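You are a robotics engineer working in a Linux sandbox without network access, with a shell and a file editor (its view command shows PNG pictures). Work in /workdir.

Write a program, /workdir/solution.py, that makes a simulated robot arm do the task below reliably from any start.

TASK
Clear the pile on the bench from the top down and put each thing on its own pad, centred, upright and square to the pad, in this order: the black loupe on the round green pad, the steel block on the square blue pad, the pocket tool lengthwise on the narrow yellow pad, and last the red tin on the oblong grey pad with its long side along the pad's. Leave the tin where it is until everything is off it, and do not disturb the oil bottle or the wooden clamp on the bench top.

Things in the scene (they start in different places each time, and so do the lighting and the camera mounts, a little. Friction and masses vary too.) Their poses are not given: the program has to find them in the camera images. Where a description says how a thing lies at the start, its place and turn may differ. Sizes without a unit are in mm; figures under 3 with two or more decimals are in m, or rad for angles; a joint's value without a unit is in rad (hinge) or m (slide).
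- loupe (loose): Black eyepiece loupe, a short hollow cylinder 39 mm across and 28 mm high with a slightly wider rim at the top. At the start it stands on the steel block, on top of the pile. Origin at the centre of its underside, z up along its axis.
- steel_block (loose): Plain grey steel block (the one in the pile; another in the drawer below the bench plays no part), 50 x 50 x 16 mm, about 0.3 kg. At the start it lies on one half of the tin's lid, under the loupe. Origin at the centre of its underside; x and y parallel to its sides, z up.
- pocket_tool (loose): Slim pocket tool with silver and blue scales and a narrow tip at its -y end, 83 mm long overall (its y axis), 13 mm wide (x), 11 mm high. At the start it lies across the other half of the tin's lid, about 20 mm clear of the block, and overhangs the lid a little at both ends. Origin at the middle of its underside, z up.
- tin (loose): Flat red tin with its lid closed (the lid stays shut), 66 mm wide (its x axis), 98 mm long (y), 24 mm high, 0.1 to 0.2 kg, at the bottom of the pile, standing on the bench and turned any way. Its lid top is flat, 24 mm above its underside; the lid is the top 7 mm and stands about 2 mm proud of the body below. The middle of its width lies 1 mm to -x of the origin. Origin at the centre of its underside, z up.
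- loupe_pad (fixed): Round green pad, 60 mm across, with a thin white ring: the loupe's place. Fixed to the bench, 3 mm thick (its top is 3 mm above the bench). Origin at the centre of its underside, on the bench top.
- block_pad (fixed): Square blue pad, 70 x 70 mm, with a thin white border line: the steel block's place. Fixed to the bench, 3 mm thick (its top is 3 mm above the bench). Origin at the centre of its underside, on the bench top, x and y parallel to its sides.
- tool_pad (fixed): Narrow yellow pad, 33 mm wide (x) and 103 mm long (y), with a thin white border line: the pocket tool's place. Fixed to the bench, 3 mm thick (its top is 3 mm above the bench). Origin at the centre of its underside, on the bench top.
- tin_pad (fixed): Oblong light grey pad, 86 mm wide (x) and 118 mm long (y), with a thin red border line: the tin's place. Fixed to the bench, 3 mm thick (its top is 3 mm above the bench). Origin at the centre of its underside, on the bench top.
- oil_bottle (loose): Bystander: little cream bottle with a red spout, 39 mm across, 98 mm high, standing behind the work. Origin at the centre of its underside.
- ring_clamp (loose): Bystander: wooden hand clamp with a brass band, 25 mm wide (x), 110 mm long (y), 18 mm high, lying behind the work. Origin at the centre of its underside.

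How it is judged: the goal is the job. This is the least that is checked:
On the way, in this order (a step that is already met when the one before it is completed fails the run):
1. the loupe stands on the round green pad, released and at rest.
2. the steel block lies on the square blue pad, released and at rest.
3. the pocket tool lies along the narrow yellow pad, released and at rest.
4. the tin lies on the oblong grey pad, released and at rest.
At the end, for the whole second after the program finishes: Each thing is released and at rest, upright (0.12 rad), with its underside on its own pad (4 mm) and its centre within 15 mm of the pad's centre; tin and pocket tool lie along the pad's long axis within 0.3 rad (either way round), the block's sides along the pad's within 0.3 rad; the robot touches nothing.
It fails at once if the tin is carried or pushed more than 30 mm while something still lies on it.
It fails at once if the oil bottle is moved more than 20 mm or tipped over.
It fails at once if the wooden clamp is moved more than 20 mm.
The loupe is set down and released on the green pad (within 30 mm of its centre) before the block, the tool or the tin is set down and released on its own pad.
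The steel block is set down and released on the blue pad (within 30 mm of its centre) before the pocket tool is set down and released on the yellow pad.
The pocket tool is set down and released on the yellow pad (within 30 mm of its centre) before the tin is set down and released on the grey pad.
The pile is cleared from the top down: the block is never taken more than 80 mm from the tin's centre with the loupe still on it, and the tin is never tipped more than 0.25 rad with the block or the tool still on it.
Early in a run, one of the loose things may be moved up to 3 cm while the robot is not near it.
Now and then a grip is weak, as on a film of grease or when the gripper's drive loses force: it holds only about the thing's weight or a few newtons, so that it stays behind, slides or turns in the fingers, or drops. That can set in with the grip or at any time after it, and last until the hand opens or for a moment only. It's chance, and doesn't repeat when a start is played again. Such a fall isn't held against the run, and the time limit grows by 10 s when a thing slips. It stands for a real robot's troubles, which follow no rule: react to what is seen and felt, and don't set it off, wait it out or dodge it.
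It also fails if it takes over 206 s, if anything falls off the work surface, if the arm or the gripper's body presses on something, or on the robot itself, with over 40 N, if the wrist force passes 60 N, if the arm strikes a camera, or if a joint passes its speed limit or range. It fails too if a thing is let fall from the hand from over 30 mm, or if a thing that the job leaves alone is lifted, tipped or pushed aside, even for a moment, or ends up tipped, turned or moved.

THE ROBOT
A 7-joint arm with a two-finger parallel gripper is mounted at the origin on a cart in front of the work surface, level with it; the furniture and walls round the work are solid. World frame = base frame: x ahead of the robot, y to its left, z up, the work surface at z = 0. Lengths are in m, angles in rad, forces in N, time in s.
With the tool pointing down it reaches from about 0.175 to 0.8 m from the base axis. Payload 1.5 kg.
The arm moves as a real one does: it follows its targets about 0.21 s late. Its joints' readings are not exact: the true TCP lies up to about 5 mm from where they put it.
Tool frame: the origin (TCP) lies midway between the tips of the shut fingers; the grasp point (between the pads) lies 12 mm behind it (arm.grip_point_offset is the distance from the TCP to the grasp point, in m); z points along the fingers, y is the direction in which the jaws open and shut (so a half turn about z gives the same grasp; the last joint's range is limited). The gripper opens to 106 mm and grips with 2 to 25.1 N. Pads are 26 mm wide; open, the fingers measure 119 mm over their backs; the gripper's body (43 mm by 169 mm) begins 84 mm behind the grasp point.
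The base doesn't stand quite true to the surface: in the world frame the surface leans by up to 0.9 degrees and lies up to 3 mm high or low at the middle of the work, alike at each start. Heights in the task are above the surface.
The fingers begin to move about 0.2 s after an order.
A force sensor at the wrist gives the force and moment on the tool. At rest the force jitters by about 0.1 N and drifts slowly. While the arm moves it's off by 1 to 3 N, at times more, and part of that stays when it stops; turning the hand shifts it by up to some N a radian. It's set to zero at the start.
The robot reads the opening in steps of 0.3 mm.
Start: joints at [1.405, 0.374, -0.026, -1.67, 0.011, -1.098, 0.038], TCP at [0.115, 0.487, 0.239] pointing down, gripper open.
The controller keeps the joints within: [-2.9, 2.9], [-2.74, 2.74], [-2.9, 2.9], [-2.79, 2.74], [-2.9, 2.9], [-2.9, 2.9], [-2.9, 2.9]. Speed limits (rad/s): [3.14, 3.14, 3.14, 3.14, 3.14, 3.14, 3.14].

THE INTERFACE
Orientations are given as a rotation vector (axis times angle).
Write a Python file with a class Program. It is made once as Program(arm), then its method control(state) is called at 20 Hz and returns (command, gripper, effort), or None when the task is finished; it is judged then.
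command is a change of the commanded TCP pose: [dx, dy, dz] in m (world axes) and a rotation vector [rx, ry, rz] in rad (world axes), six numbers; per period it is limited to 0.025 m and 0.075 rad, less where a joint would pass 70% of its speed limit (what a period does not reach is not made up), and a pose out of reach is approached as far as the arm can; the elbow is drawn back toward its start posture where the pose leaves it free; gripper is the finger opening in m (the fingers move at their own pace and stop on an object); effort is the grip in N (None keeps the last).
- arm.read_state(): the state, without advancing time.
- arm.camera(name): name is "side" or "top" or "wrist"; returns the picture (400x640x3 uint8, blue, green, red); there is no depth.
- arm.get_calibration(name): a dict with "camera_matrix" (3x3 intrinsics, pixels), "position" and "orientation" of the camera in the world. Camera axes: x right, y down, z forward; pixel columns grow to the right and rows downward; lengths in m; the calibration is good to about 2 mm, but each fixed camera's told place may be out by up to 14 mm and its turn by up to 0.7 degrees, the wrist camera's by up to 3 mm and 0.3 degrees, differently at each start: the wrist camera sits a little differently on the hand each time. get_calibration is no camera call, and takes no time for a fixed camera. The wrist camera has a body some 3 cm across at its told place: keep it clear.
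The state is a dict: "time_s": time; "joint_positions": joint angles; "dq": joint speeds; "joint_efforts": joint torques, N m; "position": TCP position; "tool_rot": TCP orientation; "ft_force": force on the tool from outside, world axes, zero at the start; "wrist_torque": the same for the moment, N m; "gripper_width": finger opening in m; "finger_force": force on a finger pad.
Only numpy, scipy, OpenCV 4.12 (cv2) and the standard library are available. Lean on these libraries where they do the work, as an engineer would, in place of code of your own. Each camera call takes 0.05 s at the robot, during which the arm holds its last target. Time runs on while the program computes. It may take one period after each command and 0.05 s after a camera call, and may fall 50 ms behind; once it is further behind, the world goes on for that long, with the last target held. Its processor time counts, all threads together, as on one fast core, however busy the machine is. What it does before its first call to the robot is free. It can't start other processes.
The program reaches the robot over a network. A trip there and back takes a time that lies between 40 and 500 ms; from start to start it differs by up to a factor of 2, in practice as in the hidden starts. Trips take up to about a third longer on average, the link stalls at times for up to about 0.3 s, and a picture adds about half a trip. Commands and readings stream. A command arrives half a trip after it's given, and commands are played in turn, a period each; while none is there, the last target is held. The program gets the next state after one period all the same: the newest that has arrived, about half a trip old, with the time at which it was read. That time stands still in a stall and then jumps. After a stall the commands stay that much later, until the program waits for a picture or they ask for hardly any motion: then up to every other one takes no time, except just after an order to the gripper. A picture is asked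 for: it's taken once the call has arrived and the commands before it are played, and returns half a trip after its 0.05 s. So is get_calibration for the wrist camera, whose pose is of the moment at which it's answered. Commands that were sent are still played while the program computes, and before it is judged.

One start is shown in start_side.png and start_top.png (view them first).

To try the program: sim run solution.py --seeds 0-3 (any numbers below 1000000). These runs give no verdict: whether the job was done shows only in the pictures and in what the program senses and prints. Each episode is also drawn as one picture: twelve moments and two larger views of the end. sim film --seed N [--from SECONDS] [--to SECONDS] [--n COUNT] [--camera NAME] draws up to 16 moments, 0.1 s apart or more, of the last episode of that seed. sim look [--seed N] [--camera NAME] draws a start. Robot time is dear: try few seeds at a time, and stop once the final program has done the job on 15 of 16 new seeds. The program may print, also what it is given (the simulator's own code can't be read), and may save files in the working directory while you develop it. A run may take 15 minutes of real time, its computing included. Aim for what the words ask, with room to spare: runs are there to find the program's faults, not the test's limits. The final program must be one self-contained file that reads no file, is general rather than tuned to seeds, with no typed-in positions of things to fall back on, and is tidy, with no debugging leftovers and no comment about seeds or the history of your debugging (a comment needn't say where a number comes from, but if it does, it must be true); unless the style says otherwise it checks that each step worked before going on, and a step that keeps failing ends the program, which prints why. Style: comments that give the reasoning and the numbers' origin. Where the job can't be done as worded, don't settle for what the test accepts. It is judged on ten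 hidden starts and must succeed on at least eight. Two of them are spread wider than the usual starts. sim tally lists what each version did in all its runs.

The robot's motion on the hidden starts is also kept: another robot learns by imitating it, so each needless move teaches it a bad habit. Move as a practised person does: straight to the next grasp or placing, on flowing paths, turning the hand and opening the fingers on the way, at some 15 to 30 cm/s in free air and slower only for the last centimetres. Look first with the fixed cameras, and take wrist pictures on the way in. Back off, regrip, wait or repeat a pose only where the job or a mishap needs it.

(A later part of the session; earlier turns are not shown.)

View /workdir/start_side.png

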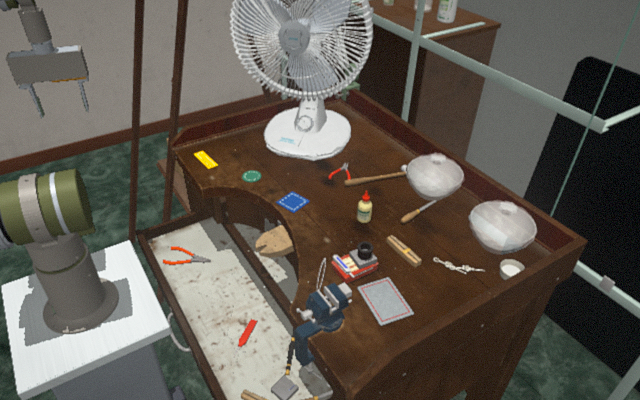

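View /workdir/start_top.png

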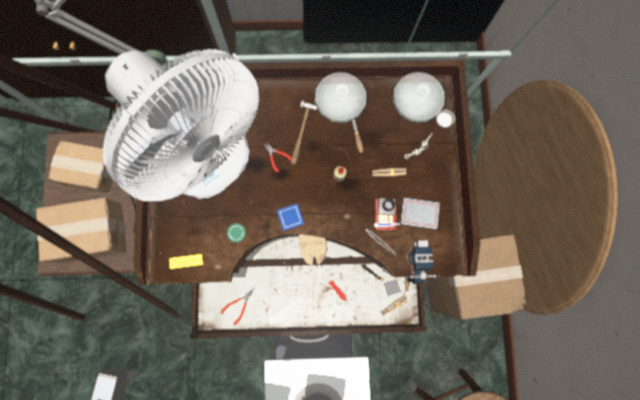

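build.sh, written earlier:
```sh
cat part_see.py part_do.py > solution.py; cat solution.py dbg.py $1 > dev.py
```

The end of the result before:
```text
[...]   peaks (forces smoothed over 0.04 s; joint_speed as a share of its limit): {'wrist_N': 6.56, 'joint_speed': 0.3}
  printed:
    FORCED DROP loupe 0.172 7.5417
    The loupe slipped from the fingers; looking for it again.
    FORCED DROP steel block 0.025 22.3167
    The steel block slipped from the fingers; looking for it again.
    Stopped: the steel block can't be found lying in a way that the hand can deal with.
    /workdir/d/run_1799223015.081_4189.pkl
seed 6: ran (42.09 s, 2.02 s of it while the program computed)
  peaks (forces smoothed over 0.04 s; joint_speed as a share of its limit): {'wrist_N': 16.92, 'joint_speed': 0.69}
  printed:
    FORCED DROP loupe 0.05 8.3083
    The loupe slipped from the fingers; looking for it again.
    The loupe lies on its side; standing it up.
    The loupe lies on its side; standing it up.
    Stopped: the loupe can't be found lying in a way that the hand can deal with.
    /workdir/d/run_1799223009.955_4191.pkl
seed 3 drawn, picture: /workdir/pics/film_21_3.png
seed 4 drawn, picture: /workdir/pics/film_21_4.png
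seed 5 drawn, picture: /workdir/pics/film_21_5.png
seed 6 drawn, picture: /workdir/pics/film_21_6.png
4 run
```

```bash
cd /workdir && cat part_see.py
```

```bash
cd /workdir && cat part_do.py | head -420
```

```bash
cd /workdir && cat part_do.py | tail -n +421; cat drop.py; cat build.sh
```

```text
"""Clear the pile on the jeweller's bench: loupe, steel block, pocket tool, tin, each to its pad.

One picture from the top camera gives the layout to a centimetre or two. Each thing then takes
the same steps: look with the wrist camera on the way down, grip, carry low over the bench, look
at the pad and at the thing in the fingers, set it down by feel, and see that it lies right.
A step that fails sends the hand back to look for the thing, a few times at most.

Lengths are in m, angles in rad. A hand pose is [x, y, z, yaw, pitch, roll] of the TCP: yaw is
the heading of the tool's x axis (the camera's side), and with no pitch or roll it points down.
"""
from dataclasses import dataclass, replace
from functools import cached_property
from itertools import product

import cv2
import numpy as np
from scipy.optimize import least_squares
from scipy.spatial.transform import Rotation

cv2.setNumThreads(1)  # all threads' time is charged, so more of them gain nothing


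# ------------------------------------------------------------------ geometry

def rot2(angle):
    c, s = np.cos(angle), np.sin(angle)
    return np.array([[c, -s], [s, c]])


def wrap(angle, period=2 * np.pi):
    return (angle + period / 2) % period - period / 2


def rectangle(width, length, y=0.0):
    """Corners, anticlockwise, of a rectangle centred on (0, y)."""
    return np.array([[-1, -1], [1, -1], [1, 1], [-1, 1]]) * [width / 2, length / 2] + [0, y]


def circle(radius, y=0.0, corners=36):
    a = np.linspace(0, 2 * np.pi, corners, endpoint=False)
    return radius * np.c_[np.cos(a), np.sin(a)] + [0, y]


def at_height(polygon, z):
    return np.c_[polygon, np.full(len(polygon), z)]


def along(polygon, step):
    """Points about `step` apart on a polygon's sides, and the sides' directions there."""
    points, directions = [], []
    for a, b in zip(polygon, np.roll(polygon, -1, axis=0)):
        length = np.linalg.norm(b - a)
        n = max(1, int(length / step))
        points += [a + (b - a) * (i + 0.5) / n for i in range(n)]
        directions += [(b - a) / length] * n
    return np.array(points), np.array(directions)


def outside_by(polygon, points):
    """How far points lie beyond the sides of a convex, anticlockwise polygon (< 0: inside)."""
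    sides = np.roll(polygon, -1, axis=0) - polygon
    normals = sides[:, ::-1] * [1, -1] / np.linalg.norm(sides, axis=1, keepdims=True)
    x, y = points[..., 0], points[..., 1]
    return np.maximum.reduce([x * n[0] + y * n[1] - n @ p for n, p in zip(normals, polygon)])


@dataclass(frozen=True)
class Pose:
    """Where an upright thing is: the centre of its underside and its turn about the vertical."""
    xy: np.ndarray
    z: float
    yaw: float = 0.0

    def world(self, points):
        """The thing's own x, y (and z, if given) in the world."""
        points = np.asarray(points, float)
        flat = points[..., :2] @ rot2(self.yaw).T + self.xy
        return np.concatenate([flat, points[..., 2:] + self.z], axis=-1)

    def carried(self, old, new):
        """Where this pose ends up when whatever it is fixed to goes from `old` to `new`."""
        turn = new.yaw - old.yaw
        return Pose(new.xy + rot2(turn) @ (self.xy - old.xy), self.z + new.z - old.z, self.yaw + turn)


def attitude(hand):
    """The rotation of a hand pose, or of each of an array of them."""
    return Rotation.from_euler("ZYX", hand[..., 3:] + [0, 0, np.pi])


def plan_view(hand):
    return Pose(hand[:2], hand[2], hand[3])


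def above(hand, height):
    """The hand pose drawn back along the fingers until it is `height` higher."""
    lean = np.tan(hand[4])
    return hand + height * np.array([lean * np.cos(hand[3]), lean * np.sin(hand[3]), 1, 0, 0, 0])


# -------------------------------------------------------------------- shapes

FINE = 0.0005  # cell of a stencil


@dataclass(frozen=True, eq=False)
class Shape:
    """What the cameras look for. Sizes are the task's; markings were measured in wrist pictures."""
    name: str
    outline: np.ndarray  # of the top face
    height: float
    symmetry: float      # the turn after which it looks the same; 0 if round
    patches: list        # (colour, polygon, hole or None, weight: + if expected), its own colour first
    edges: list          # closed lines, as x, y, z corners, that show as edges
    plain: bool = False  # top and sides look alike, so that only its silhouette can be relied on
    depth: float = 0.0   # how far below the top its colours seem to lie when seen at a slant

    @cached_property
    def edge_points(self):
        """Points along its edges, and the edges' directions there."""
        parts = [along(line, np.ptp(line, axis=0).max() / 40) for line in self.edges]
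        return tuple(np.vstack(column) for column in zip(*parts))

    @cached_property
    def stencils(self):
        """For each colour, its patches drawn finely about the origin, each summing to its weight."""
        half = int(max(np.linalg.norm(p[1], axis=1).max() for p in self.patches) / FINE) + 4
        stencils = {}
        for colour, polygon, hole, weight in self.patches:
            patch = np.zeros((2 * half + 1,) * 2, np.float32)
            for figure, value in ((polygon, 1), (hole, 0)):
                if figure is not None:
                    cv2.fillConvexPoly(patch, np.round(figure / FINE + half).astype(np.int32), value)
            patch = cv2.blur(patch, (5, 5)) * np.float32(weight / patch.sum())
            stencils[colour] = stencils.get(colour, 0) + patch
        return stencils

    @cached_property
    def radius(self):
        return np.linalg.norm(self.outline, axis=1).max()


def pad_shape(name, colour, outline, surround, symmetry):
    patches = [(colour, outline, None, 0.6), (colour, surround, outline, -0.4)]
    return Shape(name, outline, PAD_HEIGHT, symmetry, patches, [at_height(outline, PAD_HEIGHT)])


def oblong_pad(name, colour, width, length):
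    return pad_shape(name, colour, rectangle(width, length), rectangle(width + 0.02, length + 0.02),
                     np.pi / 2 if width == length else np.pi)


PAD_HEIGHT = 0.003
GREEN_PAD = pad_shape("green pad", "green", circle(0.030), circle(0.040), 0)
BLUE_PAD = oblong_pad("blue pad", "blue", 0.070, 0.070)
YELLOW_PAD = oblong_pad("yellow pad", "yellow", 0.033, 0.103)
GREY_PAD = oblong_pad("grey pad", "pale", 0.086, 0.118)

RIM, BORE, FOOT = circle(0.0195), circle(0.0126), circle(0.0173)
LOUPE = Shape("loupe", RIM, 0.028, 0,
              [("black", RIM, BORE, 0.5), ("black", circle(0.032), circle(0.025), -0.15),
               ("grey", circle(0.008), None, 0.2), ("black", circle(0.008), None, -0.15)],
              [at_height(RIM, 0.028), at_height(BORE, 0.028), at_height(FOOT, 0.0)], depth=0.009)

# A dropped loupe often ends on its side. Here it lies with its rim, 5 mm thick, toward +y;
# the rim's being wider than the foot tilts its axis up by 0.09 rad.
TOPPLED_LOUPE = Shape("toppled loupe", rectangle(0.039, 0.028), 0.039, 0,
                      [("soot", circle(0.014), None, 0.6), ("soot", circle(0.034), circle(0.026), -0.4)],
                      [], depth=0.020)
TOPPLED_PARTS = [Rotation.from_euler("x", 0.09 - np.pi / 2).apply(
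    np.vstack([at_height(ring, z - 0.014) for z in ends])) + [0, 0, 0.0185]
    for ring, ends in ((FOOT, (0.0, 0.023)), (RIM, (0.023, 0.028)))]

SQUARE = rectangle(0.050, 0.050)
BLOCK = Shape("steel block", SQUARE, 0.016, np.pi / 2,
              [("grey", SQUARE, None, 0.6), ("grey", rectangle(0.070, 0.070), SQUARE, -0.4)],
              [at_height(0.99 * SQUARE, 0.016), at_height(0.98 * SQUARE, 0.0)], plain=True, depth=0.006)
# On the grey pad the block can't be told by its colour, but still as a square with nothing in it.
BLOCK_OUTLINE = replace(BLOCK, depth=0.002, patches=[
    ("grey", SQUARE, None, 0.2), ("edge", rectangle(0.053, 0.053), rectangle(0.047, 0.047), 0.5),
    ("edge", rectangle(0.042, 0.042), None, -0.3)])

# The tool's body lies toward +y; only the thin tip reaches to -y.
BODY = np.array([[-6, -16.5], [-2.5, -21], [2.5, -21], [6, -16.5],
                 [6, 37.5], [0, 41.5], [-6, 37.5]]) / 1000
INLAY = rectangle(0.0058, 0.042, 0.010)
TOOL = Shape("pocket tool", rectangle(0.013, 0.083), 0.011, 2 * np.pi,
             [("violet", INLAY, None, 0.45), ("grey", BODY, INLAY, 0.25),
              ("violet", rectangle(0.020, 0.066, 0.010), INLAY, -0.15),
              ("grey", rectangle(0.004, 0.014, -0.030), None, 0.08),
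              ("grey", rectangle(0.004, 0.014, 0.050), None, -0.07)],
             [at_height(INLAY, 0.011)])

# The lid is 64 mm wide about the origin; the hinge makes up the tin's 66 mm.
LID, LABEL = rectangle(0.064, 0.098), rectangle(0.046, 0.074)
TIN = Shape("tin", LID, 0.024, np.pi,
            [("red", LID, LABEL, 0.6), ("red", rectangle(0.084, 0.118), LID, -0.25),
             ("red", LABEL, None, -0.15)],
            [at_height(LID, 0.024), at_height(LID, 0.017), at_height(rectangle(0.060, 0.094), 0.0)],
            depth=0.003)

# The whole pile as the top camera sees it, with the loupe toward +y.
LOUPE_IN_PILE = 0.023
PILE = Shape("pile", LID, 0.040, 2 * np.pi,
             [("red", LID, rectangle(0.048, 0.082), 0.3),
              ("bright", rectangle(0.046, 0.034, -0.020), None, 0.25),
              ("black", circle(0.020, LOUPE_IN_PILE), circle(0.011, LOUPE_IN_PILE), 0.2),
              ("bright", rectangle(0.104, 0.138), rectangle(0.084, 0.118), -0.25)], [])

# From above: a red spout in a cream ring. The spout's foot is at about this height.
BOTTLE = Shape("oil bottle", circle(0.0195), 0.075, 0,
               [("red", circle(0.008), None, 0.3), ("cream", circle(0.020), circle(0.011), 0.4),
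                ("bright", circle(0.042), circle(0.030), -0.3)], [])


# -------------------------------------------------------------------- vision

class View:
    """A picture, the pose of the camera that took it, and the pixels the hand hides."""

    def __init__(self, image, matrix, position, rotation):
        self.image, self.matrix, self.position, self.rotation = image, matrix, position, rotation
        self.hidden = np.zeros(image.shape[:2], np.uint8)
        self.colours = {}

    def project(self, points):
        q = (points - self.position) @ self.rotation @ self.matrix.T
        return q[..., :2] / q[..., 2:]

    def hide(self, points):
        """Ignore the pixels behind the convex body that these world points span."""
        hull = cv2.convexHull(np.round(self.project(points)).astype(np.int32))
        cv2.fillConvexPoly(self.hidden, hull, 1)

    def sees(self, pixels):
        pixels = pixels.astype(np.float32).reshape(-1, 1, 2)
        return cv2.remap(self.hidden, pixels, None, cv2.INTER_NEAREST, borderValue=1).ravel() == 0

    @cached_property
    def smooth(self):
        return cv2.GaussianBlur(self.image, (0, 0), 0.7)

    @cached_property
    def hsv(self):
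        return cv2.split(cv2.cvtColor(self.smooth, cv2.COLOR_BGR2HSV))

    def colour(self, name):
        """+1 where a pixel has the colour, -1 where not, 0 where hidden.

        The classes go by hue and saturation, which survive the hand's shadow and the automatic
        exposure. The limits leave room round the values seen in wrist and top pictures; the
        bench's own brown has a hue of about 8 to 16.
        """
        if name not in self.colours:
            h, s, v = self.hsv
            mask = {
                "green": lambda: (h > 50) & (h < 92) & (s > 40) & (v > 25),
                "blue": lambda: (h > 88) & (h < 116) & (s > 70) & (v > 45),
                "violet": lambda: (h > 110) & (h < 132) & (s > 55) & (v > 40),
                "yellow": lambda: ((h > 19) & (s > 90) | (h > 16) & (s > 125)) & (h < 36) & (v > 70),
                "cream": lambda: (h > 17) & (h < 40) & (s > 35) & (s < 130) & (v > 110),
                "red": self.redness,
                "pale": lambda: (s < 55) & (v > 50),
                "grey": lambda: (s < 46) & (v > 55),
                "black": lambda: (s < 70) & (v < 118) | (v < 22),
                "soot": lambda: ((s < 70) | (s < 115) & (h > 90) & (h < 170)) & (v < 0.65 * np.median(v)),
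                "bright": lambda: v > 150,
                "edge": lambda: cv2.dilate(cv2.Canny(self.smooth, 25, 50), np.ones((5, 5))) > 0,
            }[name]()
            self.colours[name] = np.where(mask, np.float32(1), np.float32(-1))
        return self.colours[name] * (1 - self.hidden)

    def redness(self):
        """In glare the tin has the bench's hue, but its red-to-green ratio still stands out."""
        blue, green, red = cv2.split(cv2.log(self.smooth.astype(np.float32) + 1))
        return (red - green > 0.25 + 0.75 * np.maximum(green - blue, 0)) & (self.hsv[2] > 60)

    def match(self, shape, guess, reach, turn=np.pi, cell=0.002):
        """Best (score, pose) within `reach` and `turn` of a guess, by the shape's colour patches.

        The picture is redrawn as a map of the plane of the shape's top face, where the shape has
        its true size, and the patches are slid over it. A perfect match scores 1.
        """
        middle = len(next(iter(shape.stencils.values()))) // 2
        half = int(middle * FINE / cell)
        steps = (np.broadcast_to(reach, 2) / cell).astype(int)
        axes = [guess.xy[i] + cell * np.arange(-steps[i] - half, steps[i] + half + 1) for i in (0, 1)]
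        x, y = np.meshgrid(*axes)
        grid = self.project(np.dstack([x, y, np.full_like(x, guess.z + shape.height - shape.depth)]))
        maps = {name: cv2.remap(self.colour(name), grid.astype(np.float32), None, cv2.INTER_LINEAR)
                for name in shape.stencils}
        span = min(turn, shape.symmetry / 2)
        best = (-np.inf, None)
        for yaw in guess.yaw + np.linspace(-span, span, 1 + 2 * int(np.ceil(span / 0.13))):
            turned = rot2(yaw) * FINE / cell
            warp = np.c_[turned, half - turned @ [middle, middle]]
            scores = sum(cv2.matchTemplate(maps[name], cv2.warpAffine(stencil, warp, (2 * half + 1,) * 2),
                                           cv2.TM_CCORR) for name, stencil in shape.stencils.items())
            scores *= (cell / FINE) ** 2
            _, score, _, at = cv2.minMaxLoc(scores)
            if score > best[0]:
                best = (score, Pose(guess.xy + cell * (at - steps), guess.z, yaw))
        return best

    def visible_edges(self, shape, pose):
        """The shape's edge points in view at this pose, their pixels and the edges' normals."""
        points, directions = shape.edge_points
        pixels = self.project(pose.world(points))
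        # Edges below the top face show only where they make the silhouette.
        hull = cv2.convexHull(pixels.astype(np.float32))
        keep = np.array([cv2.pointPolygonTest(hull, pixel, True) < 0.5 for pixel in pixels.tolist()])
        if not shape.plain:
            keep |= points[:, 2] > shape.height - 0.001
        keep &= self.sees(pixels)
        tangents = self.project(pose.world(points + 0.001 * directions)) - pixels
        normals = tangents[:, ::-1] * [1, -1] / np.linalg.norm(tangents, axis=1, keepdims=True)
        return points[keep], pixels[keep], normals[keep]

    @staticmethod
    def profiles(image, pixels, normals, reach):
        """Offsets up to `reach` pixels across each edge, and the image 1 pixel before and after."""
        offsets = np.arange(-reach - 1, reach + 1.1, 0.5)
        at = (pixels[:, None] + offsets[:, None] * normals[:, None]).astype(np.float32)
        values = cv2.remap(image, at, None, cv2.INTER_LINEAR, borderMode=cv2.BORDER_REPLICATE)
        return offsets[2:-2], values[:, :-4].astype(np.float32), values[:, 4:].astype(np.float32)

    def contrast(self, pixels, normals, reach):
        """Change of colour across each edge, relative to the light there, at each offset."""
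        offsets, before, after = self.profiles(self.smooth, pixels, normals, reach)
        return offsets, np.abs(after - before).max(axis=2) / (after.mean(axis=(1, 2))[:, None] + 30)

    def fit(self, shape, guess, free_height):
        """Refine a pose on the picture's edges: (share of the edges confirmed, pose).

        With `free_height` the height is taken from the apparent size, else it is kept.
        """
        points, pixels, normals = self.visible_edges(shape, guess)
        if len(points) < 20:
            return 0.0, guess

        # First try small shifts and turns of the outline as a whole, so that single points
        # can't latch on to a shadow or a pad's border. Edges of its own colour count the most.
        offsets, strength = self.contrast(pixels, normals, 18)
        _, before, after = self.profiles(self.colour(shape.patches[0][0]), pixels, normals, 18)
        strength = np.minimum(strength, 0.3) * (0.5 + cv2.blur(np.abs(after - before), (5, 1)))
        shifts = np.arange(-0.005, 0.0051, 0.0007)
        turns = np.arange(-0.09, 0.091, 0.03) if shape.symmetry else [0.0]
        lifts = [-0.004, 0, 0.004] if free_height else [0.0]
        trials = np.stack(np.meshgrid(shifts, shifts, lifts, turns), -1).reshape(-1, 4)

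        def moved(d):
            return Pose(guess.xy + d[:2], guess.z + d[2], guess.yaw + d[3])

        def across(d, points, pixels, normals):
            return ((self.project(moved(d).world(points)) - pixels) * normals).sum(1)

        slopes = np.array([across(d, points, pixels, normals) for d in np.eye(4) * 1e-4]) / 1e-4
        shown_at = np.einsum("ij,jk", trials, slopes)[:, ::2]
        index = np.clip((2 * (shown_at - offsets[0]) + 0.5).astype(int), 0, len(offsets) - 1)
        change = trials[strength[np.arange(0, len(points), 2), index].sum(1).argmax()]

        # The weak pull toward the guess only matters for what the edges leave open.
        slack = [0.02, 0.02, 0.005 if free_height else 1e-5, 0.3]
        for reach in (3, 2):
            points, pixels, normals = self.visible_edges(shape, moved(change))
            if len(points) < 20:
                return 0.0, guess
            offsets, strength = self.contrast(pixels, normals, reach)
            peak = strength.argmax(1)
            real = (strength.max(1) > 0.12) & (peak > 0) & (peak < len(offsets) - 1)
            found = (points[real], (pixels + offsets[peak, None] * normals)[real], normals[real])
            change = least_squares(lambda d: np.r_[across(d, *found), d / slack], change,
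                                   loss="soft_l1", f_scale=0.5, x_scale="jac", ftol=1e-3,
                                   max_nfev=12).x
        return (np.abs(across(change, *found)) < 1.5).sum() / len(points), moved(change)

    def locate(self, shape, guess, reach, turn=np.pi, free_height=False):
        """The shape's pose near a guess, or None unless both colours and edges bear it out."""
        score, start = self.match(shape, guess, reach, turn)
        if score < 0.1:
            return None
        # Seen from close by, the colours can be some mm off; a good guess is then the better start.
        starts = [start, guess] if np.linalg.norm(start.xy - guess.xy) < 0.012 else [start]
        share, pose = max((self.fit(shape, s, free_height) for s in starts), key=lambda fit: fit[0])
        return pose if share > 0.45 else None

    def locate_toppled_loupe(self, guess, reach):
        """Its colour gives the place; then its silhouette, drawn for each turn, is slid over it."""
        score, pose = self.match(TOPPLED_LOUPE, guess, reach)
        if score < 0.3:
            return None
        for turns in (np.arange(0, 2 * np.pi, 0.16), np.arange(-0.16, 0.17, 0.04)):  # coarse, then fine
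            centre, *ahead = self.project(pose.world([[0, 0, 0.02], [1e-3, 0, 0.02], [0, 1e-3, 0.02]]))
            pixels_per_m = rot2(pose.yaw) @ (ahead - centre) * 1e3
            half = int(0.028 * np.abs(pixels_per_m).sum(0).max())
            window = cv2.getRectSubPix(self.colour("soot"), (2 * half + 25,) * 2, tuple(centre))
            trials = []
            for yaw in pose.yaw + turns:
                figure = np.zeros((2 * half + 1,) * 2, np.float32)
                for part in TOPPLED_PARTS:
                    corners = self.project(replace(pose, yaw=yaw).world(part)) - centre + half
                    cv2.fillConvexPoly(figure, cv2.convexHull(np.round(corners).astype(np.int32)), 1)
                _, cover, _, at = cv2.minMaxLoc(cv2.matchTemplate(window, figure, cv2.TM_CCORR))
                trials.append((cover, cover / figure.sum(), yaw, at))
            _, share, yaw, at = max(trials)
            pose = Pose(pose.xy + np.linalg.solve(pixels_per_m.T, np.subtract(at, 12)), pose.z, yaw)
        return pose if share > 0.65 else None
```

```text


# ---------------------------------------------------------------------- jobs

@dataclass(frozen=True, eq=False)
class Job:
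    thing: Shape
    pad: Shape
    width: float       # between the jaws, which close along the thing's x axis
    grip_y: float      # where along the thing to hold it: at its weight, so that it hangs level
    tip_height: float  # of the fingertips above its underside
    effort: float      # N: several times what its weight needs, yet it slides short of the wrist's limit
    step: float        # the turn from one equally good grip, or way of lying on the pad, to the next


JOBS = [Job(LOUPE, GREEN_PAD, 0.038, 0.0, 0.012, 15, np.pi / 8),
        Job(BLOCK, BLUE_PAD, 0.050, 0.0, 0.003, 22, np.pi / 2),
        Job(TOOL, YELLOW_PAD, 0.013, 0.008, 0.003, 15, np.pi),
        Job(TIN, GREY_PAD, 0.064, 0.0, 0.009, 20, np.pi)]

LOOK_HEIGHT = 0.070   # above a grip: the whole pile then shows between the open fingers
CARRY_HEIGHT = 0.035  # of a load's underside: over clamp and pliers, and not far to fall
HEADROOM = 0.018      # kept above anything passed over


class Failure(Exception):
    """The job can't go on; the message says why."""


# --------------------------------------------------------------------- scene

# The fixed furniture, measured in pictures from all three cameras. The task's things are not
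# here: they are found anew in every run.
BENCH_CENTRE, BENCH_REACH = np.array([0.66, 0.0]), (0.26, 0.48)
BENCH_FRONT = 0.40
CUT_OUT = np.array([0.135, 0.265])  # half axes of the half ellipse cut out of the front edge
FURNITURE = [  # (outline, height)
    (rectangle(0.095, 0.062) + [0.440, -0.330], 0.088),  # vise
    (rectangle(0.030, 0.038) + [0.491, -0.329], 0.082),  # its slide
    (rectangle(0.700, 0.030) + [0.750, 0.520], 0.060),   # side rails
    (rectangle(0.700, 0.030) + [0.750, -0.495], 0.060),
    (circle(0.155, corners=12) + [0.815, 0.355], 0.040),  # the fan's foot
]
FAN_CENTRE, FAN_AXIS = np.array([0.769, 0.322, 0.397]), np.array([-0.692, -0.715, 0.100])
FAN_SECTION = np.array([[-0.1, -0.05], [0.085, -0.05], [0.085, 0.06], [0.068, 0.17],
                        [0.035, 0.212], [-0.1, 0.212]])  # its cage, (along, away from) the axis

# The hand as balls (x, y, z, radius) in the tool frame.
PALM = np.array([[x, y, -0.096, 0] for x in (-0.0215, 0, 0.0215)
                 for y in np.linspace(-0.0845, 0.0845, 11)])
UPPER_HAND = np.array([[0.082, 0.012, -0.153, 0.025],  # camera
                       [0, 0.07, -0.15, 0.03], [0, -0.07, -0.15, 0.03],
                       [0, 0, -0.20, 0.035], [0, 0, -0.26, 0.035],
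                       [0, 0, -0.314, 0.045]])         # wrist joint


def finger_balls(opening):
    """The fingers are 6.5 mm thick and 26 mm wide."""
    return np.array([[x, jaw * (opening / 2 + 0.0033), z, 0.0033]
                     for x in (-0.010, 0.010) for jaw in (-1, 1) for z in (-0.003, -0.03, -0.06, -0.085)])


def in_world(hands, balls):
    """Centres of the balls for each hand pose."""
    return np.einsum("nij,kj->nki", attitude(hands).as_matrix(), balls[:, :3]) + hands[:, None, :3]


def fan_clearance(hands):
    """The gap between the fan's cage and the hand or wrist, for each hand pose."""
    centres = in_world(hands, UPPER_HAND)
    # The wrist's housing reaches 0.1 m out to the left, square to both hand and forearm.
    # The forearm comes from the base, sloping down by about 30 degrees.
    forearm = np.c_[hands[:, :2], -0.6 * np.linalg.norm(hands[:, :2], axis=1)]
    left = np.cross(centres[:, -1] - hands[:, :3], forearm)
    housing = centres[:, -1] + 0.068 * left / np.linalg.norm(left, axis=1, keepdims=True)
    offset = np.concatenate([centres, housing[:, None]], axis=1) - FAN_CENTRE
    ahead = (offset * FAN_AXIS).sum(-1)
    aside = np.linalg.norm(offset - ahead[..., None] * FAN_AXIS, axis=-1)
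    radii = np.r_[UPPER_HAND[:, 3], UPPER_HAND[-1, 3]]
    return (outside_by(FAN_SECTION, np.stack([ahead, aside], -1)) - radii).min(1)


def over_the_edge(xy):
    """How far points are from lying 40 mm inside the bench's front edge (0 if they do)."""
    inside = (np.linalg.norm((xy - [BENCH_FRONT, 0]) / (CUT_OUT + 0.04), axis=-1) - 1) * CUT_OUT.mean()
    return np.maximum(0, -np.minimum(inside, xy[..., 0] - BENCH_FRONT - 0.04))


class Scene:
    """What is known of where everything is."""

    def __init__(self, view):
        """Lay out the scene from the top camera's picture."""
        self.poses = {}
        for shape in (GREEN_PAD, BLUE_PAD, YELLOW_PAD, GREY_PAD, PILE, BOTTLE):
            score, self.poses[shape] = view.match(shape, Pose(BENCH_CENTRE, 0.0), BENCH_REACH, cell=0.003)
            if score < 0.15 and shape is not BOTTLE:
                raise Failure(f"the top camera doesn't show the {shape.name}")
        pile = self.poses.pop(PILE)
        # First guesses, from how the pile is stacked; each is measured before it is gripped.
        self.poses[TIN] = pile
        self.poses[BLOCK] = Pose(pile.world([0, LOUPE_IN_PILE]), TIN.height, pile.yaw)
        self.poses[LOUPE] = Pose(pile.world([0, LOUPE_IN_PILE]), TIN.height + BLOCK.height)
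        self.poses[TOOL] = Pose(pile.world([0, -0.033]), TIN.height, pile.yaw + np.pi / 2)
        self.on_tin = {LOUPE, BLOCK, TOOL}
        self.from_top = {shape: self.poses[shape] for shape in [job.pad for job in JOBS] + [BOTTLE]}
        self.measured = set()
        self.loupe_toppled = False
        self.levels = {}  # for each thing measured standing on the bench: where, and the bench's height there

    def measure_pad(self, view, pad):
        """Measure a pad with the wrist camera; the top camera's error there corrects the rest."""
        reach = 0.012 if pad in self.measured else 0.035
        pose = view.locate(pad, self.poses[pad], reach, 0.13, free_height=True)
        if pose is None:
            return False
        # A half-hidden pad can give its height some mm out, so the other measurements count too.
        self.levels[pad] = pose
        _, self.poses[pad] = view.fit(pad, replace(pose, z=self.bench_height(pose.xy)), False)
        self.measured.add(pad)
        pads = [shape for shape in self.measured if shape is not BOTTLE]
        errors = [self.poses[p].xy - self.from_top[p].xy for p in pads]
        for shape, seen in self.from_top.items():
            if shape not in self.measured:
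                nearness = [1 / np.sum((self.from_top[p].xy - seen.xy) ** 2) for p in pads]
                error = np.average(errors, axis=0, weights=nearness)
                self.poses[shape] = Pose(seen.xy + error, self.bench_height(seen.xy), seen.yaw)
        return True

    def measure_surroundings(self, view):
        """Take from a wrist picture what else is in full view: new pads, and the bottle."""
        def shows(shape):
            corners = at_height(rectangle(1.4 * shape.radius, 1.4 * shape.radius), shape.height)
            return view.sees(view.project(self.poses[shape].world(corners))).all()

        for job in JOBS:
            if job.pad not in self.measured and shows(job.pad):
                self.measure_pad(view, job.pad)
        if shows(BOTTLE):
            score, pose = view.match(BOTTLE, self.poses[BOTTLE], 0.045)
            if score > 0.3:
                self.poses[BOTTLE] = pose
                self.measured.add(BOTTLE)

    def measure_tin(self, view):
        """Measure the tin, and move what lies on it along: its lid gives their best height."""
        old = self.poses[TIN]
        new = view.locate(TIN, old, 0.06, 0.39, free_height=True)
        if new is not None:
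            self.poses[TIN] = new
            self.levels.setdefault(TIN, new)
            for thing in self.on_tin:
                self.poses[thing] = self.poses[thing].carried(old, new)
        return new is not None

    def measure_thing(self, view, thing, reach):
        """Find the thing where it is expected, or else at rest on anything within `reach`."""
        tin_seen = (thing is TIN or thing in self.on_tin) and self.measure_tin(view)
        if thing is TIN and tin_seen:
            return True
        guess = self.poses[thing]
        if thing in self.on_tin:
            pose = view.locate(thing, guess, 0.016)
            if pose:
                self.poses[thing] = pose
                return True

        levels = [self.bench_height(guess.xy) + PAD_HEIGHT / 2]
        levels += [self.poses[other].z + other.height for other in (TIN, BLOCK) if other is not thing]
        looks = {LOUPE: [LOUPE, TOPPLED_LOUPE], BLOCK: [BLOCK, BLOCK_OUTLINE]}.get(thing, [thing])
        for shape, z in product(looks, levels):
            start, toppled = replace(guess, z=z), shape is TOPPLED_LOUPE
            pose = view.locate_toppled_loupe(start, reach) if toppled else view.locate(shape, start, reach)
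            if pose and abs(self.support_height(thing, pose.xy) - z) < 0.005:
                self.poses[thing] = replace(pose, z=self.support_height(thing, pose.xy))
                self.on_tin.discard(thing)
                self.loupe_toppled = toppled
                return True
        return False

    def bench_height(self, xy):
        """The bench leans a little, so near measurements count for more than far ones."""
        levels = self.levels.values()
        weights = [1 / (np.sum((level.xy - xy) ** 2) + 0.3 ** 2) for level in levels]
        return np.average([level.z for level in levels], weights=weights) if levels else 0.0

    def support_height(self, thing, xy):
        """The height at which the thing would rest if its centre were at xy."""
        tops = [pose.z + shape.height for shape, pose in self.poses.items()
                if shape not in (thing, BOTTLE) and outside_by(pose.world(shape.outline), xy) < 0]
        return max(tops + [self.bench_height(xy)])

    def obstacles(self, but=None):
        """(outline, height) of all that stands on the bench."""
        bottle = self.poses[BOTTLE]
        things = [(job.thing, self.poses[job.thing]) for job in JOBS if job.thing is not but]
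        return FURNITURE + [(bottle.world(circle(0.023, corners=8)), bottle.z + 0.075),
                            (bottle.world(circle(0.016, corners=8)), bottle.z + 0.098)] + [
            (pose.world(shape.outline if shape.symmetry else circle(0.021, corners=8)), pose.z + shape.height)
            for shape, pose in things]

    def clearance(self, hands, balls, obstacles):
        """The least gap between the balls and the obstacles, for each hand pose."""
        centres = in_world(hands, balls)
        gaps = np.full(len(hands), np.inf)
        for outline, height in obstacles:
            if outside_by(outline, hands).min() < 0.2:
                gap = np.maximum(outside_by(outline, centres), centres[..., 2] - height) - balls[:, 3]
                gaps = np.minimum(gaps, gap.min(1))
        return gaps


# ------------------------------------------------------------------ planning

WRIST_TURN = 2.55  # the last joint is about (bearing from the base - yaw); this leaves it 0.35 spare
TIP_UP = 1.15      # the turn that stands a toppled loupe up
PITCHES = (0.0, 0.12, -0.12, 0.24, -0.24, 0.36, -0.36)


def turn_options(yaw, step, xy):
    """All of yaw + k * step that the last joint allows at xy."""
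    bearing = np.arctan2(xy[1], xy[0])
    first = np.ceil((bearing - WRIST_TURN - yaw) / step)
    return np.arange(yaw + first * step, bearing + WRIST_TURN, step)


def holding(job, pose, yaw, pitch):
    """The hand pose that holds the thing where it lies at `pose`."""
    # With the hand pitched, the grip stays over the same point, and the lower corner of the
    # fingertips (13 mm off their middle) stays above what the thing lies on.
    xy = pose.world([0, job.grip_y]) - 0.004 * np.sin(pitch) * np.array([np.cos(yaw), np.sin(yaw)])
    height = max(job.tip_height, 0.002 + 0.013 * abs(np.sin(pitch)))
    return np.array([*xy, pose.z + height, yaw, pitch, 0])


def beside(scene, job, z):
    """The obstacles that reach above z: what the thing itself stands on is not in the way."""
    return [o for o in scene.obstacles(but=job.thing) if o[1] > z + 0.004]


def crowding(scene, job, hands, opening, height):
    """A cost for each hand pose that comes too near something, there or `height` above it."""
    raised = np.array([above(hand, height) for hand in hands])
    balls = np.vstack([finger_balls(opening), PALM, UPPER_HAND[:1]])
    gap = scene.clearance(hands, balls, beside(scene, job, hands[0, 2] - job.tip_height))
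    fan_gap = np.minimum(fan_clearance(hands), fan_clearance(raised))
    return 500 * np.maximum(0, 0.008 - gap) + 300 * np.maximum(0, 0.025 - fan_gap)


def turning(start, goal):
    """A cost for turning the hand between poses: small while the trip hides it (4 rad a metre)."""
    turn = abs(goal[..., 3] - start[..., 3])
    trip = np.linalg.norm(goal[..., :2] - start[..., :2], axis=-1)
    twist = goal[..., 3] - np.arctan2(goal[..., 1], goal[..., 0])
    return 0.3 * turn + np.maximum(0, turn - 4 * trip) + 0.1 * twist ** 2


def plan_transfer(scene, job, now):
    """Hand poses (grip, release) with the least turning and enough room at both ends.

    Where fan or bottle leave no room for an upright hand, it leans about the jaws' axis; it
    leans alike at both ends, so that the thing stays level.
    """
    pose, pad = scene.poses[job.thing], scene.poses[job.pad]
    grip_yaws = turn_options(pose.yaw + np.pi / 2 if job.thing.symmetry else now[3], job.step, pose.xy)
    release_yaws = turn_options(pad.yaw + np.pi / 2 if job.thing.symmetry else now[3], job.step, pad.xy)
    best_cost, best = np.inf, None
    for pitch in PITCHES:
        if 8 * abs(pitch) > best_cost:
            break
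        grips = np.array([holding(job, pose, yaw, pitch) for yaw in grip_yaws])
        releases = np.array([holding(job, Pose(pad.xy, pad.z + PAD_HEIGHT, yaw - np.pi / 2), yaw, pitch)
                             for yaw in release_yaws])
        at_grip = crowding(scene, job, grips, job.width + 0.016, LOOK_HEIGHT) + turning(now, grips)
        at_release = crowding(scene, job, releases, job.width + 0.010, CARRY_HEIGHT)
        cost = at_grip[:, None] + turning(grips[:, None], releases) + at_release + 8 * abs(pitch)
        i, k = np.unravel_index(cost.argmin(), cost.shape)
        if cost[i, k] < best_cost:
            best_cost, best = cost[i, k], (grips[i], releases[k])
    return best


def plan_righting(scene, job, now):
    """Hand poses (grip, release) that tip the toppled loupe back on to its foot.

    It is held by the rim with the hand leaning that way, and the hand then leans over to the other
    side. It falls on to its foot once raised past about 0.7 rad; the rest of TIP_UP is to spare.
    """
    pose = scene.poses[LOUPE]
    options = []
    for yaw, lean in product(turn_options(pose.yaw + np.pi / 2, np.pi, pose.xy), (0.35, 0.58, 0.8)):
        side = np.sign(np.sin(yaw - pose.yaw))
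        # The rim's centre, 10 mm up the fingers, starts 19.5 mm above the bench and ends 30 above.
        hands = np.array([above(np.array([*pose.world([0, 0.0115]), pose.z + z, yaw, side * pitch, 0]),
                                -0.010 * np.cos(pitch))
                          for z, pitch in ((0.0195, lean), (0.030, lean - TIP_UP))])
        wrists = in_world(hands, UPPER_HAND[-1:])[:, 0, :2]
        cost = crowding(scene, job, hands, job.width + 0.02, LOOK_HEIGHT).sum() + 0.3 * turning(now, hands[0])
        cost += 100 * np.maximum(0, np.linalg.norm(wrists, axis=1) - 0.75).sum() + abs(lean - TIP_UP / 2)
        options.append((cost, hands))
    return min(options, key=lambda option: option[0])[1]


def widest_opening(scene, job, hand, most):
    """The opening, up to `most` clear on each side of the thing, that keeps the fingers off others."""
    obstacles = beside(scene, job, hand[2] - job.tip_height)
    for margin in np.linspace(most, 0.55 * most, 4):
        opening = job.width + 2 * margin
        if scene.clearance(hand[None], finger_balls(opening), obstacles)[0] > 0.003:
            break
    return opening


def sidestep(scene, job, hand):
    """The least shift of a release that keeps fingers and load 5 mm off what stands by the pad."""
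    shifts = np.vstack([[0, 0]] + [circle(r, corners=8) for r in (0.003, 0.006, 0.009)])
    outline = along(job.thing.outline - [0, job.grip_y], 0.01)[0]
    load = np.c_[outline[:, ::-1], np.zeros((len(outline), 2))]
    balls = np.vstack([finger_balls(job.width + 0.007), load])
    gaps = scene.clearance(hand + np.pad(shifts, ((0, 0), (0, 4))), balls,
                           beside(scene, job, hand[2] - job.tip_height))
    return shifts[np.argmax(np.minimum(gaps, 0.005) - 0.3 * np.linalg.norm(shifts, axis=1))]


def plan_route(scene, start, goal, radius, job=None):
    """Hand poses from over `start` to `goal` (or over it, if tall things stand near).

    `radius` is that of what hangs lowest: the open fingers, or the job's thing if one is given.
    Of a fan of gentle curves it takes the shortest that stays low and clear of the fan's cage,
    and that keeps a load over the bench rather than over the open drawer.
    """
    s = np.linspace(0, 1, 25)
    chord = goal[:2] - start[:2]
    bows = np.array(list(product(np.linspace(-0.5, 0.5, 9), repeat=2)))
    swing = 3 * s * (1 - s) * (bows[:, :1] * (1 - s) + bows[:, 1:] * s)
    routes = np.tile(start + s[:, None] * (goal - start), (len(bows), 1, 1))
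    routes[..., :2] += swing[..., None] * [-chord[1], chord[0]]

    hang = job.tip_height if job else 0.0
    floor = np.full(swing.shape, CARRY_HEIGHT + hang)
    for outline, height in scene.obstacles(but=job.thing if job else None):
        near = outside_by(outline, routes) < radius + 0.010
        floor[near] = np.maximum(floor[near], height + HEADROOM + hang)
    # A load goes straight up past the depth of the grip: if it stays behind, it isn't dragged.
    floor[:, 0] = np.maximum(floor[:, 0], start[2] + (job.thing.height - hang + 0.012 if job else 0))
    floor[:, -1] = np.maximum(floor[:, -1], goal[2])
    routes[..., 2] = np.maximum(routes[..., 2], floor)

    fan_gap = fan_clearance(routes[:, ::2].reshape(-1, 6)).reshape(len(bows), -1)
    cost = np.linalg.norm(np.diff(routes[..., :2], axis=1), axis=2).sum(1) + 3 * floor.max(1)
    cost += 30 * np.maximum(0, 0.025 - fan_gap).max(1)
    cost += 10 * np.maximum(0, np.linalg.norm(routes[..., :2], axis=2) - 0.74).max(1)
    if job:
        cost += 15 * np.linalg.norm(chord) * over_the_edge(routes[..., :2]).mean(1)
    route, floor = routes[cost.argmin()], floor[cost.argmin()]

    reached = np.r_[0, np.cumsum(np.linalg.norm(np.diff(route[:, :2], axis=0), axis=1))]
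    if job:  # ramps of 1 in 4 over what is on the way, and otherwise low, in case it falls
        route[:, 2] = (floor - abs(reached - reached[:, None]) / 4).max(1)
    else:  # one arch over it all
        hull = cv2.convexHull(np.c_[np.r_[s, 0, 1], np.r_[floor, -1, -1]].astype(np.float32))[:, 0]
        arch = np.array(sorted(point.tolist() for point in hull if point[1] > -1))
        route[:, 2] = np.interp(s, *arch.T)
    return route


# ----------------------------------------------------------------------- arm

PERIOD = 0.05
FREE_SPEED, CARRY_SPEED, VERTICAL_SPEED, LIFT_SPEED, LANDING_SPEED = 0.28, 0.25, 0.15, 0.10, 0.04
FEELING_SPEED = 0.010  # contact is felt some 0.6 s late, and each mm pressed costs about 4 N
TURN_SPEED = 1.2       # rad/s; with the base's own turn this stays within what a period allows
SMOOTHING = np.hanning(11)[1:-1] / np.hanning(11).sum()  # 0.45 s: rounds corners, starts and stops


class Hand:
    """Motion, gripper and wrist camera. Methods that take time yield one command a period."""

    def __init__(self, arm):
        self.arm = arm
        camera = arm.get_calibration("wrist")
        self.state = arm.read_state()
        tool = Rotation.from_rotvec(self.state["tool_rot"])
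        # The camera's place on the hand is asked for once, at rest, which saves a trip per picture.
        self.matrix = camera["camera_matrix"]
        self.camera_offset = tool.inv().apply(camera["position"] - self.state["position"])
        self.camera_turn = tool.inv() * Rotation.from_rotvec(camera["orientation"])
        self.target = self.pose_near(np.arctan2(self.state["position"][1], self.state["position"][0]))
        self.opening, self.effort = self.state["gripper_width"], JOBS[0].effort

    def pose_near(self, yaw):
        """The measured hand pose, with its yaw counted within a half turn of the given one."""
        angles = Rotation.from_rotvec(self.state["tool_rot"]).as_euler("ZYX")
        return np.r_[self.state["position"], yaw + wrap(angles[0] - yaw), angles[1], wrap(angles[2] - np.pi)]

    @property
    def pose(self):
        return self.pose_near(self.target[3])

    @property
    def upward_force(self):
        return self.state["ft_force"][2]

    def step_to(self, hand):
        turn = attitude(hand) * attitude(self.target).inv()
        command = np.r_[hand[:3] - self.target[:3], turn.as_rotvec()]
        self.target = hand
        return command

    def wait(self, seconds, until=lambda: False):
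        """Hold still; returns whether the condition came true in time."""
        for _ in range(round(seconds / PERIOD)):
            if until():
                return True
            yield np.zeros(6)
        return until()

    def move(self, legs, stop=lambda: False, brake=True):
        """Flow through (pose, speed) legs; returns False if `stop` ended it, smoothly or at once."""
        poses = np.array([self.target] + [pose for pose, _ in legs])
```

```text
        change = np.diff(poses, axis=0)
        durations = np.maximum(np.linalg.norm(change[:, :3], axis=1) / [speed for _, speed in legs],
                               np.linalg.norm(change[:, 3:], axis=1) / TURN_SPEED)
        times = np.r_[0, np.cumsum(durations + 1e-6)]
        ticks = np.arange(PERIOD, times[-1] + PERIOD, PERIOD)
        ahead = list(np.array([np.interp(ticks, times, column) for column in poses.T]).T)
        window = [self.target] * len(SMOOTHING)
        stopped, resting = False, 1
        while resting < len(SMOOTHING):
            stopped = stopped or stop()
            if stopped and not brake:
                break
            going = ahead and not stopped
            resting = 1 if going else resting + 1
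            window = window[1:] + [ahead.pop(0) if going else window[-1]]
            yield self.step_to(SMOOTHING @ np.array(window))
        return not stopped

    def recoil(self, z):
        """Get up to z at once: commands take so long to arrive that a soft start would press on."""
        while self.target[2] < z - 1e-6:
            yield self.step_to(above(self.target, min(0.012, z - self.target[2])))

    def look(self):
        """A wrist picture, once the arm (0.21 s behind its commands) has come to rest."""
        yield from self.wait(0.25)
        return self.picture()

    def picture(self):
        image = self.arm.camera("wrist")
        self.state = self.arm.read_state()
        tool = Rotation.from_rotvec(self.state["tool_rot"])
        view = View(image, self.matrix, self.state["position"] + tool.apply(self.camera_offset),
                    (tool * self.camera_turn).as_matrix())
        half = self.state["gripper_width"] / 2
        for jaw in (-1, 1):  # each finger, 2 mm larger all round for the camera's mounting error
            corners = list(product((-0.015, 0.015), jaw * (half + np.array([-0.002, 0.009])), (0.002, -0.09)))
            view.hide(self.state["position"] + tool.apply(corners))
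        return view

    def resync(self):
        """At rest in free air, the arm is where its commands have added up to."""
        self.target = self.pose


# ---------------------------------------------------------------------- task

ATTEMPTS = 6
SLIPPED = "slipped from the fingers"


class Program:
    def __init__(self, arm):
        self.arm = arm
        self.hand = self.scene = None
        self.falls = []  # where the thing now being moved has come down after a slip
        self.steps = self.clear_pile()

    def control(self, state):
        if self.hand:
            self.hand.state = state
        try:
            return next(self.steps), self.hand.opening, self.hand.effort
        except StopIteration:
            print("Done: all four things were seen lying on their pads.")
        except Failure as failure:
            print(f"Stopped: {failure}.")
        return None

    def clear_pile(self):
        top = self.arm.get_calibration("top")
        self.scene = Scene(View(self.arm.camera("top"), top["camera_matrix"], top["position"],
                                Rotation.from_rotvec(top["orientation"]).as_matrix()))
        self.hand = Hand(self.arm)
        for n, job in enumerate(JOBS):
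            yield from self.transfer(job)
            # A falling thing may have knocked one that was already in place.
            for earlier in JOBS[:n]:
                if any(np.linalg.norm(xy - self.scene.poses[earlier.thing].xy)
                       < earlier.thing.radius + job.thing.radius + 0.01 for xy in self.falls):
                    yield from self.transfer(earlier)
            self.falls.clear()
        yield from self.hand.move([(above(self.hand.target, LOOK_HEIGHT), VERTICAL_SPEED)])

    def transfer(self, job):
        trouble = None
        for _ in range(ATTEMPTS):
            yield from self.find(job)
            if trouble == SLIPPED:
                self.falls.append(self.scene.poses[job.thing].xy)
            if self.scene.loupe_toppled:
                print("The loupe lies on its side; standing it up.")
                yield from self.stand_up(job)
                continue
            if self.lies_on_pad(job):
                return
            trouble = yield from self.pick_and_place(job)
            if not trouble:
                return
            print(f"The {job.thing.name} {trouble}; looking for it again.")
        raise Failure(f"the {job.thing.name} is not on the {job.pad.name} after {ATTEMPTS} tries")

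    def lies_on_pad(self, job, tolerance=0.008):
        """Within about half of the task's 15 mm and 0.3 rad."""
        pose, pad = self.scene.poses[job.thing], self.scene.poses[job.pad]
        askew = abs(wrap(pose.yaw - pad.yaw, job.step)) if job.thing.symmetry else 0
        return np.linalg.norm(pose.xy - pad.xy) < tolerance and askew < 0.12

    def travel(self, goal, opening):
        """Take the empty hand to `goal`; the fingers change their opening once they are clear."""
        hand = self.hand
        route = plan_route(self.scene, hand.target, goal, max(opening, hand.opening) / 2 + 0.007)
        clear_height = route[0, 2] - 0.008
        for command in hand.move([(route[0], VERTICAL_SPEED)] + [(p, FREE_SPEED) for p in route[1:]]):
            if hand.target[2] > clear_height:
                hand.opening = opening
            yield command

    def find(self, job):
        """Get the hand over the thing and measure it. If it isn't there, look from higher up."""
        hand, scene, thing = self.hand, self.scene, job.thing

        def grip():
            return (plan_righting if scene.loupe_toppled else plan_transfer)(scene, job, hand.target)[0]

        height = LOOK_HEIGHT
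        for _ in range(5):
            yield from self.travel(above(grip(), height), job.width + 0.022)
            view = yield from hand.look()
            hand.resync()
            scene.measure_surroundings(view)
            if not scene.measure_thing(view, thing, reach=2 * height):
                height += LOOK_HEIGHT
                if height > 3.5 * LOOK_HEIGHT:
                    break
                continue
            # From far to one side it is neither measured well nor safe to go straight for.
            off = above(grip(), height) - hand.target
            if height == LOOK_HEIGHT and np.linalg.norm(off[:2]) < 0.045 and np.linalg.norm(off[3:]) < 0.6:
                return
            height = LOOK_HEIGHT
        raise Failure(f"the {thing.name} can't be found lying in a way that the hand can deal with")

    def stand_up(self, job):
        hand, scene = self.hand, self.scene
        grip, release = plan_righting(scene, job, hand.target)
        if not (yield from self.grip(job, grip)):
            return

        def lost():
            return hand.state["gripper_width"] < job.width - 0.008

        rise = np.array([0, 0, 0.015, 0, 0, 0])
        yield from hand.move([(grip + rise, LIFT_SPEED), (release + rise, LIFT_SPEED)], stop=lost)
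        if not lost() and (yield from self.lower(job, release, False, lost)):
            yield from self.let_go(job, release)
        scene.loupe_toppled = False  # until the next look says otherwise

    def pick_and_place(self, job):
        """One try at the transfer; returns what went wrong, if anything did."""
        hand, scene, thing = self.hand, self.scene, job.thing
        grip, release = plan_transfer(scene, job, hand.target)
        if not (yield from self.grip(job, grip)):
            return "was not gripped firmly"
        scene.on_tin.discard(thing)
        gripped_at, width = plan_view(hand.pose), hand.state["gripper_width"]
        lying = scene.poses[thing]

        def in_hand():
            return lying.carried(gripped_at, plan_view(hand.pose))

        def lost():
            """The fingers close on nothing; until then, keep track of where it would land."""
            if hand.state["gripper_width"] < width - 0.005:
                return True
            scene.poses[thing] = replace(in_hand(), z=scene.support_height(thing, in_hand().xy))
            return False

        def weak_at_once():
            """Further on, the pad is as good a place to make for as any."""
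            return (hand.state["finger_force"] < 0.7 * job.effort
                    and np.linalg.norm(hand.target[:2] - grip[:2]) < 0.01)

        radius = max(thing.radius + job.grip_y, job.width / 2 + 0.007)
        route = plan_route(scene, hand.target, above(release, CARRY_HEIGHT), radius, job)
        legs = [(route[0], LIFT_SPEED)] + [(pose, CARRY_SPEED) for pose in route[1:]]
        if not (yield from hand.move(legs, stop=lambda: lost() or weak_at_once())):
            if lost() or not (yield from self.lower(job, grip, False, lost)):
                return SLIPPED
            yield from self.let_go(job, grip)
            return "was held too weakly and has been put back"

        for last_look in (False, True):
            view = yield from hand.look()
            hand.resync()
            if lost():
                return SLIPPED
            held, steady = self.check_hold(view, thing, in_hand())
            scene.measure_surroundings(view)
            if scene.measure_pad(view, job.pad) or job.pad in scene.measured:
                break
            if last_look:
                raise Failure(f"the {job.pad.name} can't be found")
            # The load hides the pad; from higher up the camera sees past it.
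            yield from hand.move([(above(hand.target, LOOK_HEIGHT), VERTICAL_SPEED)], stop=lost)
        if not steady:
            print(f"The {thing.name} has moved in the fingers; setting it down by feel.")

        pad = scene.poses[job.pad]
        turn = wrap(pad.yaw - held.yaw, job.step) if thing.symmetry else 0.0
        aim = Pose(pad.xy, pad.z + PAD_HEIGHT, held.yaw + turn)
        there = plan_view(hand.target).carried(held, aim)
        release = np.array([*there.xy, there.z, there.yaw, grip[4], 0])
        shift = sidestep(scene, job, release)
        release[:2] += shift
        if not (yield from self.lower(job, release, steady, lost)):
            return SLIPPED

        scene.poses[thing] = replace(aim, xy=aim.xy + shift)
        yield from self.let_go(job, release)
        pose = hand.picture().locate(thing, scene.poses[thing], 0.016, 0.26, free_height=True)
        if pose is None:
            return "is not seen on its pad"
        scene.poses[thing] = replace(pose, z=aim.z)
        if not self.lies_on_pad(job, max(0.008, np.linalg.norm(shift) + 0.003)):
            return "lies badly on its pad"
        return None

    def check_hold(self, view, thing, expected):
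        """(Pose of the held thing, whether it still sits as it was gripped); hides it in the view.

        Pad and thing are measured in one picture, so the camera's mounting error drops out.
        """
        seen = view.locate(thing, expected, 0.008, 0.0)
        # Sliding down, as well as along, shows as a shift along the tool's x axis.
        steady = seen is not None and abs((seen.xy - expected.xy) @ rot2(self.hand.target[3])[:, 0]) < 0.004
        held = replace(expected, xy=seen.xy) if steady else expected
        view.hide(held.world(np.vstack([at_height(1.08 * thing.outline, z) for z in (0, thing.height)])))
        return held, steady

    def grip(self, job, grip):
        """Go down round the thing and close; returns whether width and force are as they should be."""
        hand = self.hand
        hand.opening, hand.effort = widest_opening(self.scene, job, grip, 0.010), job.effort
        # Any correction is finished before the fingertips come level with the thing's top.
        lined_up = above(grip, job.thing.height - job.tip_height + 0.015)
        legs = [(lined_up, VERTICAL_SPEED), (above(grip, 0.008), VERTICAL_SPEED), (grip, LANDING_SPEED)]
        free_force = hand.upward_force

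        def blocked():
            return hand.upward_force - free_force > 18

        def firm():
            return (hand.state["finger_force"] > 0.85 * job.effort
                    and abs(hand.state["gripper_width"] - job.width) < 0.004)

        yield from hand.move(legs, stop=blocked, brake=False)
        opening, hand.opening = hand.opening, 0.0
        yield from hand.wait(1.8, lambda: firm() or blocked())
        if firm() and not blocked():
            return True
        hand.opening = opening
        yield from hand.recoil(hand.pose[2])
        yield from hand.wait(0.4)
        return False

    def let_go(self, job, hand_pose):
        self.hand.opening = widest_opening(self.scene, job, hand_pose, 0.006)
        yield from self.hand.wait(0.3)  # the fingers start 0.2 s after the order

    def lower(self, job, release, steady, lost):
        """Lower the thing until it is borne; returns False if it is lost on the way."""
        hand = self.hand
        free_force = hand.upward_force

        def landed():
            """A light touch counts at the expected height. Higher up it may be the sensor's error
            in motion, or the low end of a tilted thing, which a firmer push sets level."""
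            enough = 2.0 if hand.pose[2] < release[2] + 0.003 else 6.0
            return lost() or hand.upward_force - free_force > enough

        if steady:
            # The pad's height is known to about 2 mm, so aim that far below it.
            legs = [(above(release, 0.022), VERTICAL_SPEED), (above(release, 0.007), VERTICAL_SPEED),
                    (above(release, -0.002), LANDING_SPEED)]
            yield from hand.move(legs, stop=landed, brake=False)
            yield from hand.wait(1.0, landed)
        else:
            # Having slid or turned in the fingers, it may hang lower by nearly its radius.
            height = min(hand.target[2] - release[2], job.thing.radius) - 0.005
            yield from hand.move([(above(release, height), VERTICAL_SPEED)], stop=landed, brake=False)
        while not landed() and hand.target[2] > release[2] - 0.007:
            yield hand.step_to(above(hand.target, -FEELING_SPEED * PERIOD))
        # A weak grip lets it ride up unfelt; the picture after the release has the last word.
        yield from hand.wait(0.7, landed)
        if lost():  # the shut fingers are on their way down on to it
            yield from hand.recoil(release[2] + job.thing.height)
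            return False
        # Take back what was commanded beyond the touch, or the hand would dive once it lets go.
        yield from hand.recoil(hand.pose[2] - 0.0005)
        return True
WHICH=(JOBS[0],JOBS[1],JOBS[3])
_Q=Program
class Program(_Q):
    done=None; left=0
    def control(s,st):
        r=_Q.control(s,st)
        if r is None: return r
        if s.done is None: s.done={}; s.rng=np.random.default_rng(int(s.scene.poses[GREEN_PAD].xy.sum()*1e3)+1000)
        h=s.hand
        job=min(JOBS,key=lambda j:abs(j.width-st['gripper_width']))
        if r[1]==0 and st['finger_force']>5:
            d=s.done.setdefault(job,dict(p=h.target[:2].copy(),at=s.rng.choice([.025,.05,s.rng.uniform(.06,.8*max(.1,np.linalg.norm(h.target[:2]-s.scene.poses[job.pad].xy)))],p=[.2,.2,.6]),did=False))
            if job in WHICH and not d['did'] and np.linalg.norm(h.target[:2]-d['p'])>d['at']:
                d['did']=True; s.left=4; s.w=st['gripper_width']+.004; print('FORCED DROP',job.thing.name,round(d['at'],3),st['time_s'])
        if s.left: s.left-=1; return r[0],s.w,r[2]
        return r
cat part_see.py part_do.py > solution.py; cat solution.py dbg.py $1 > dev.py
```

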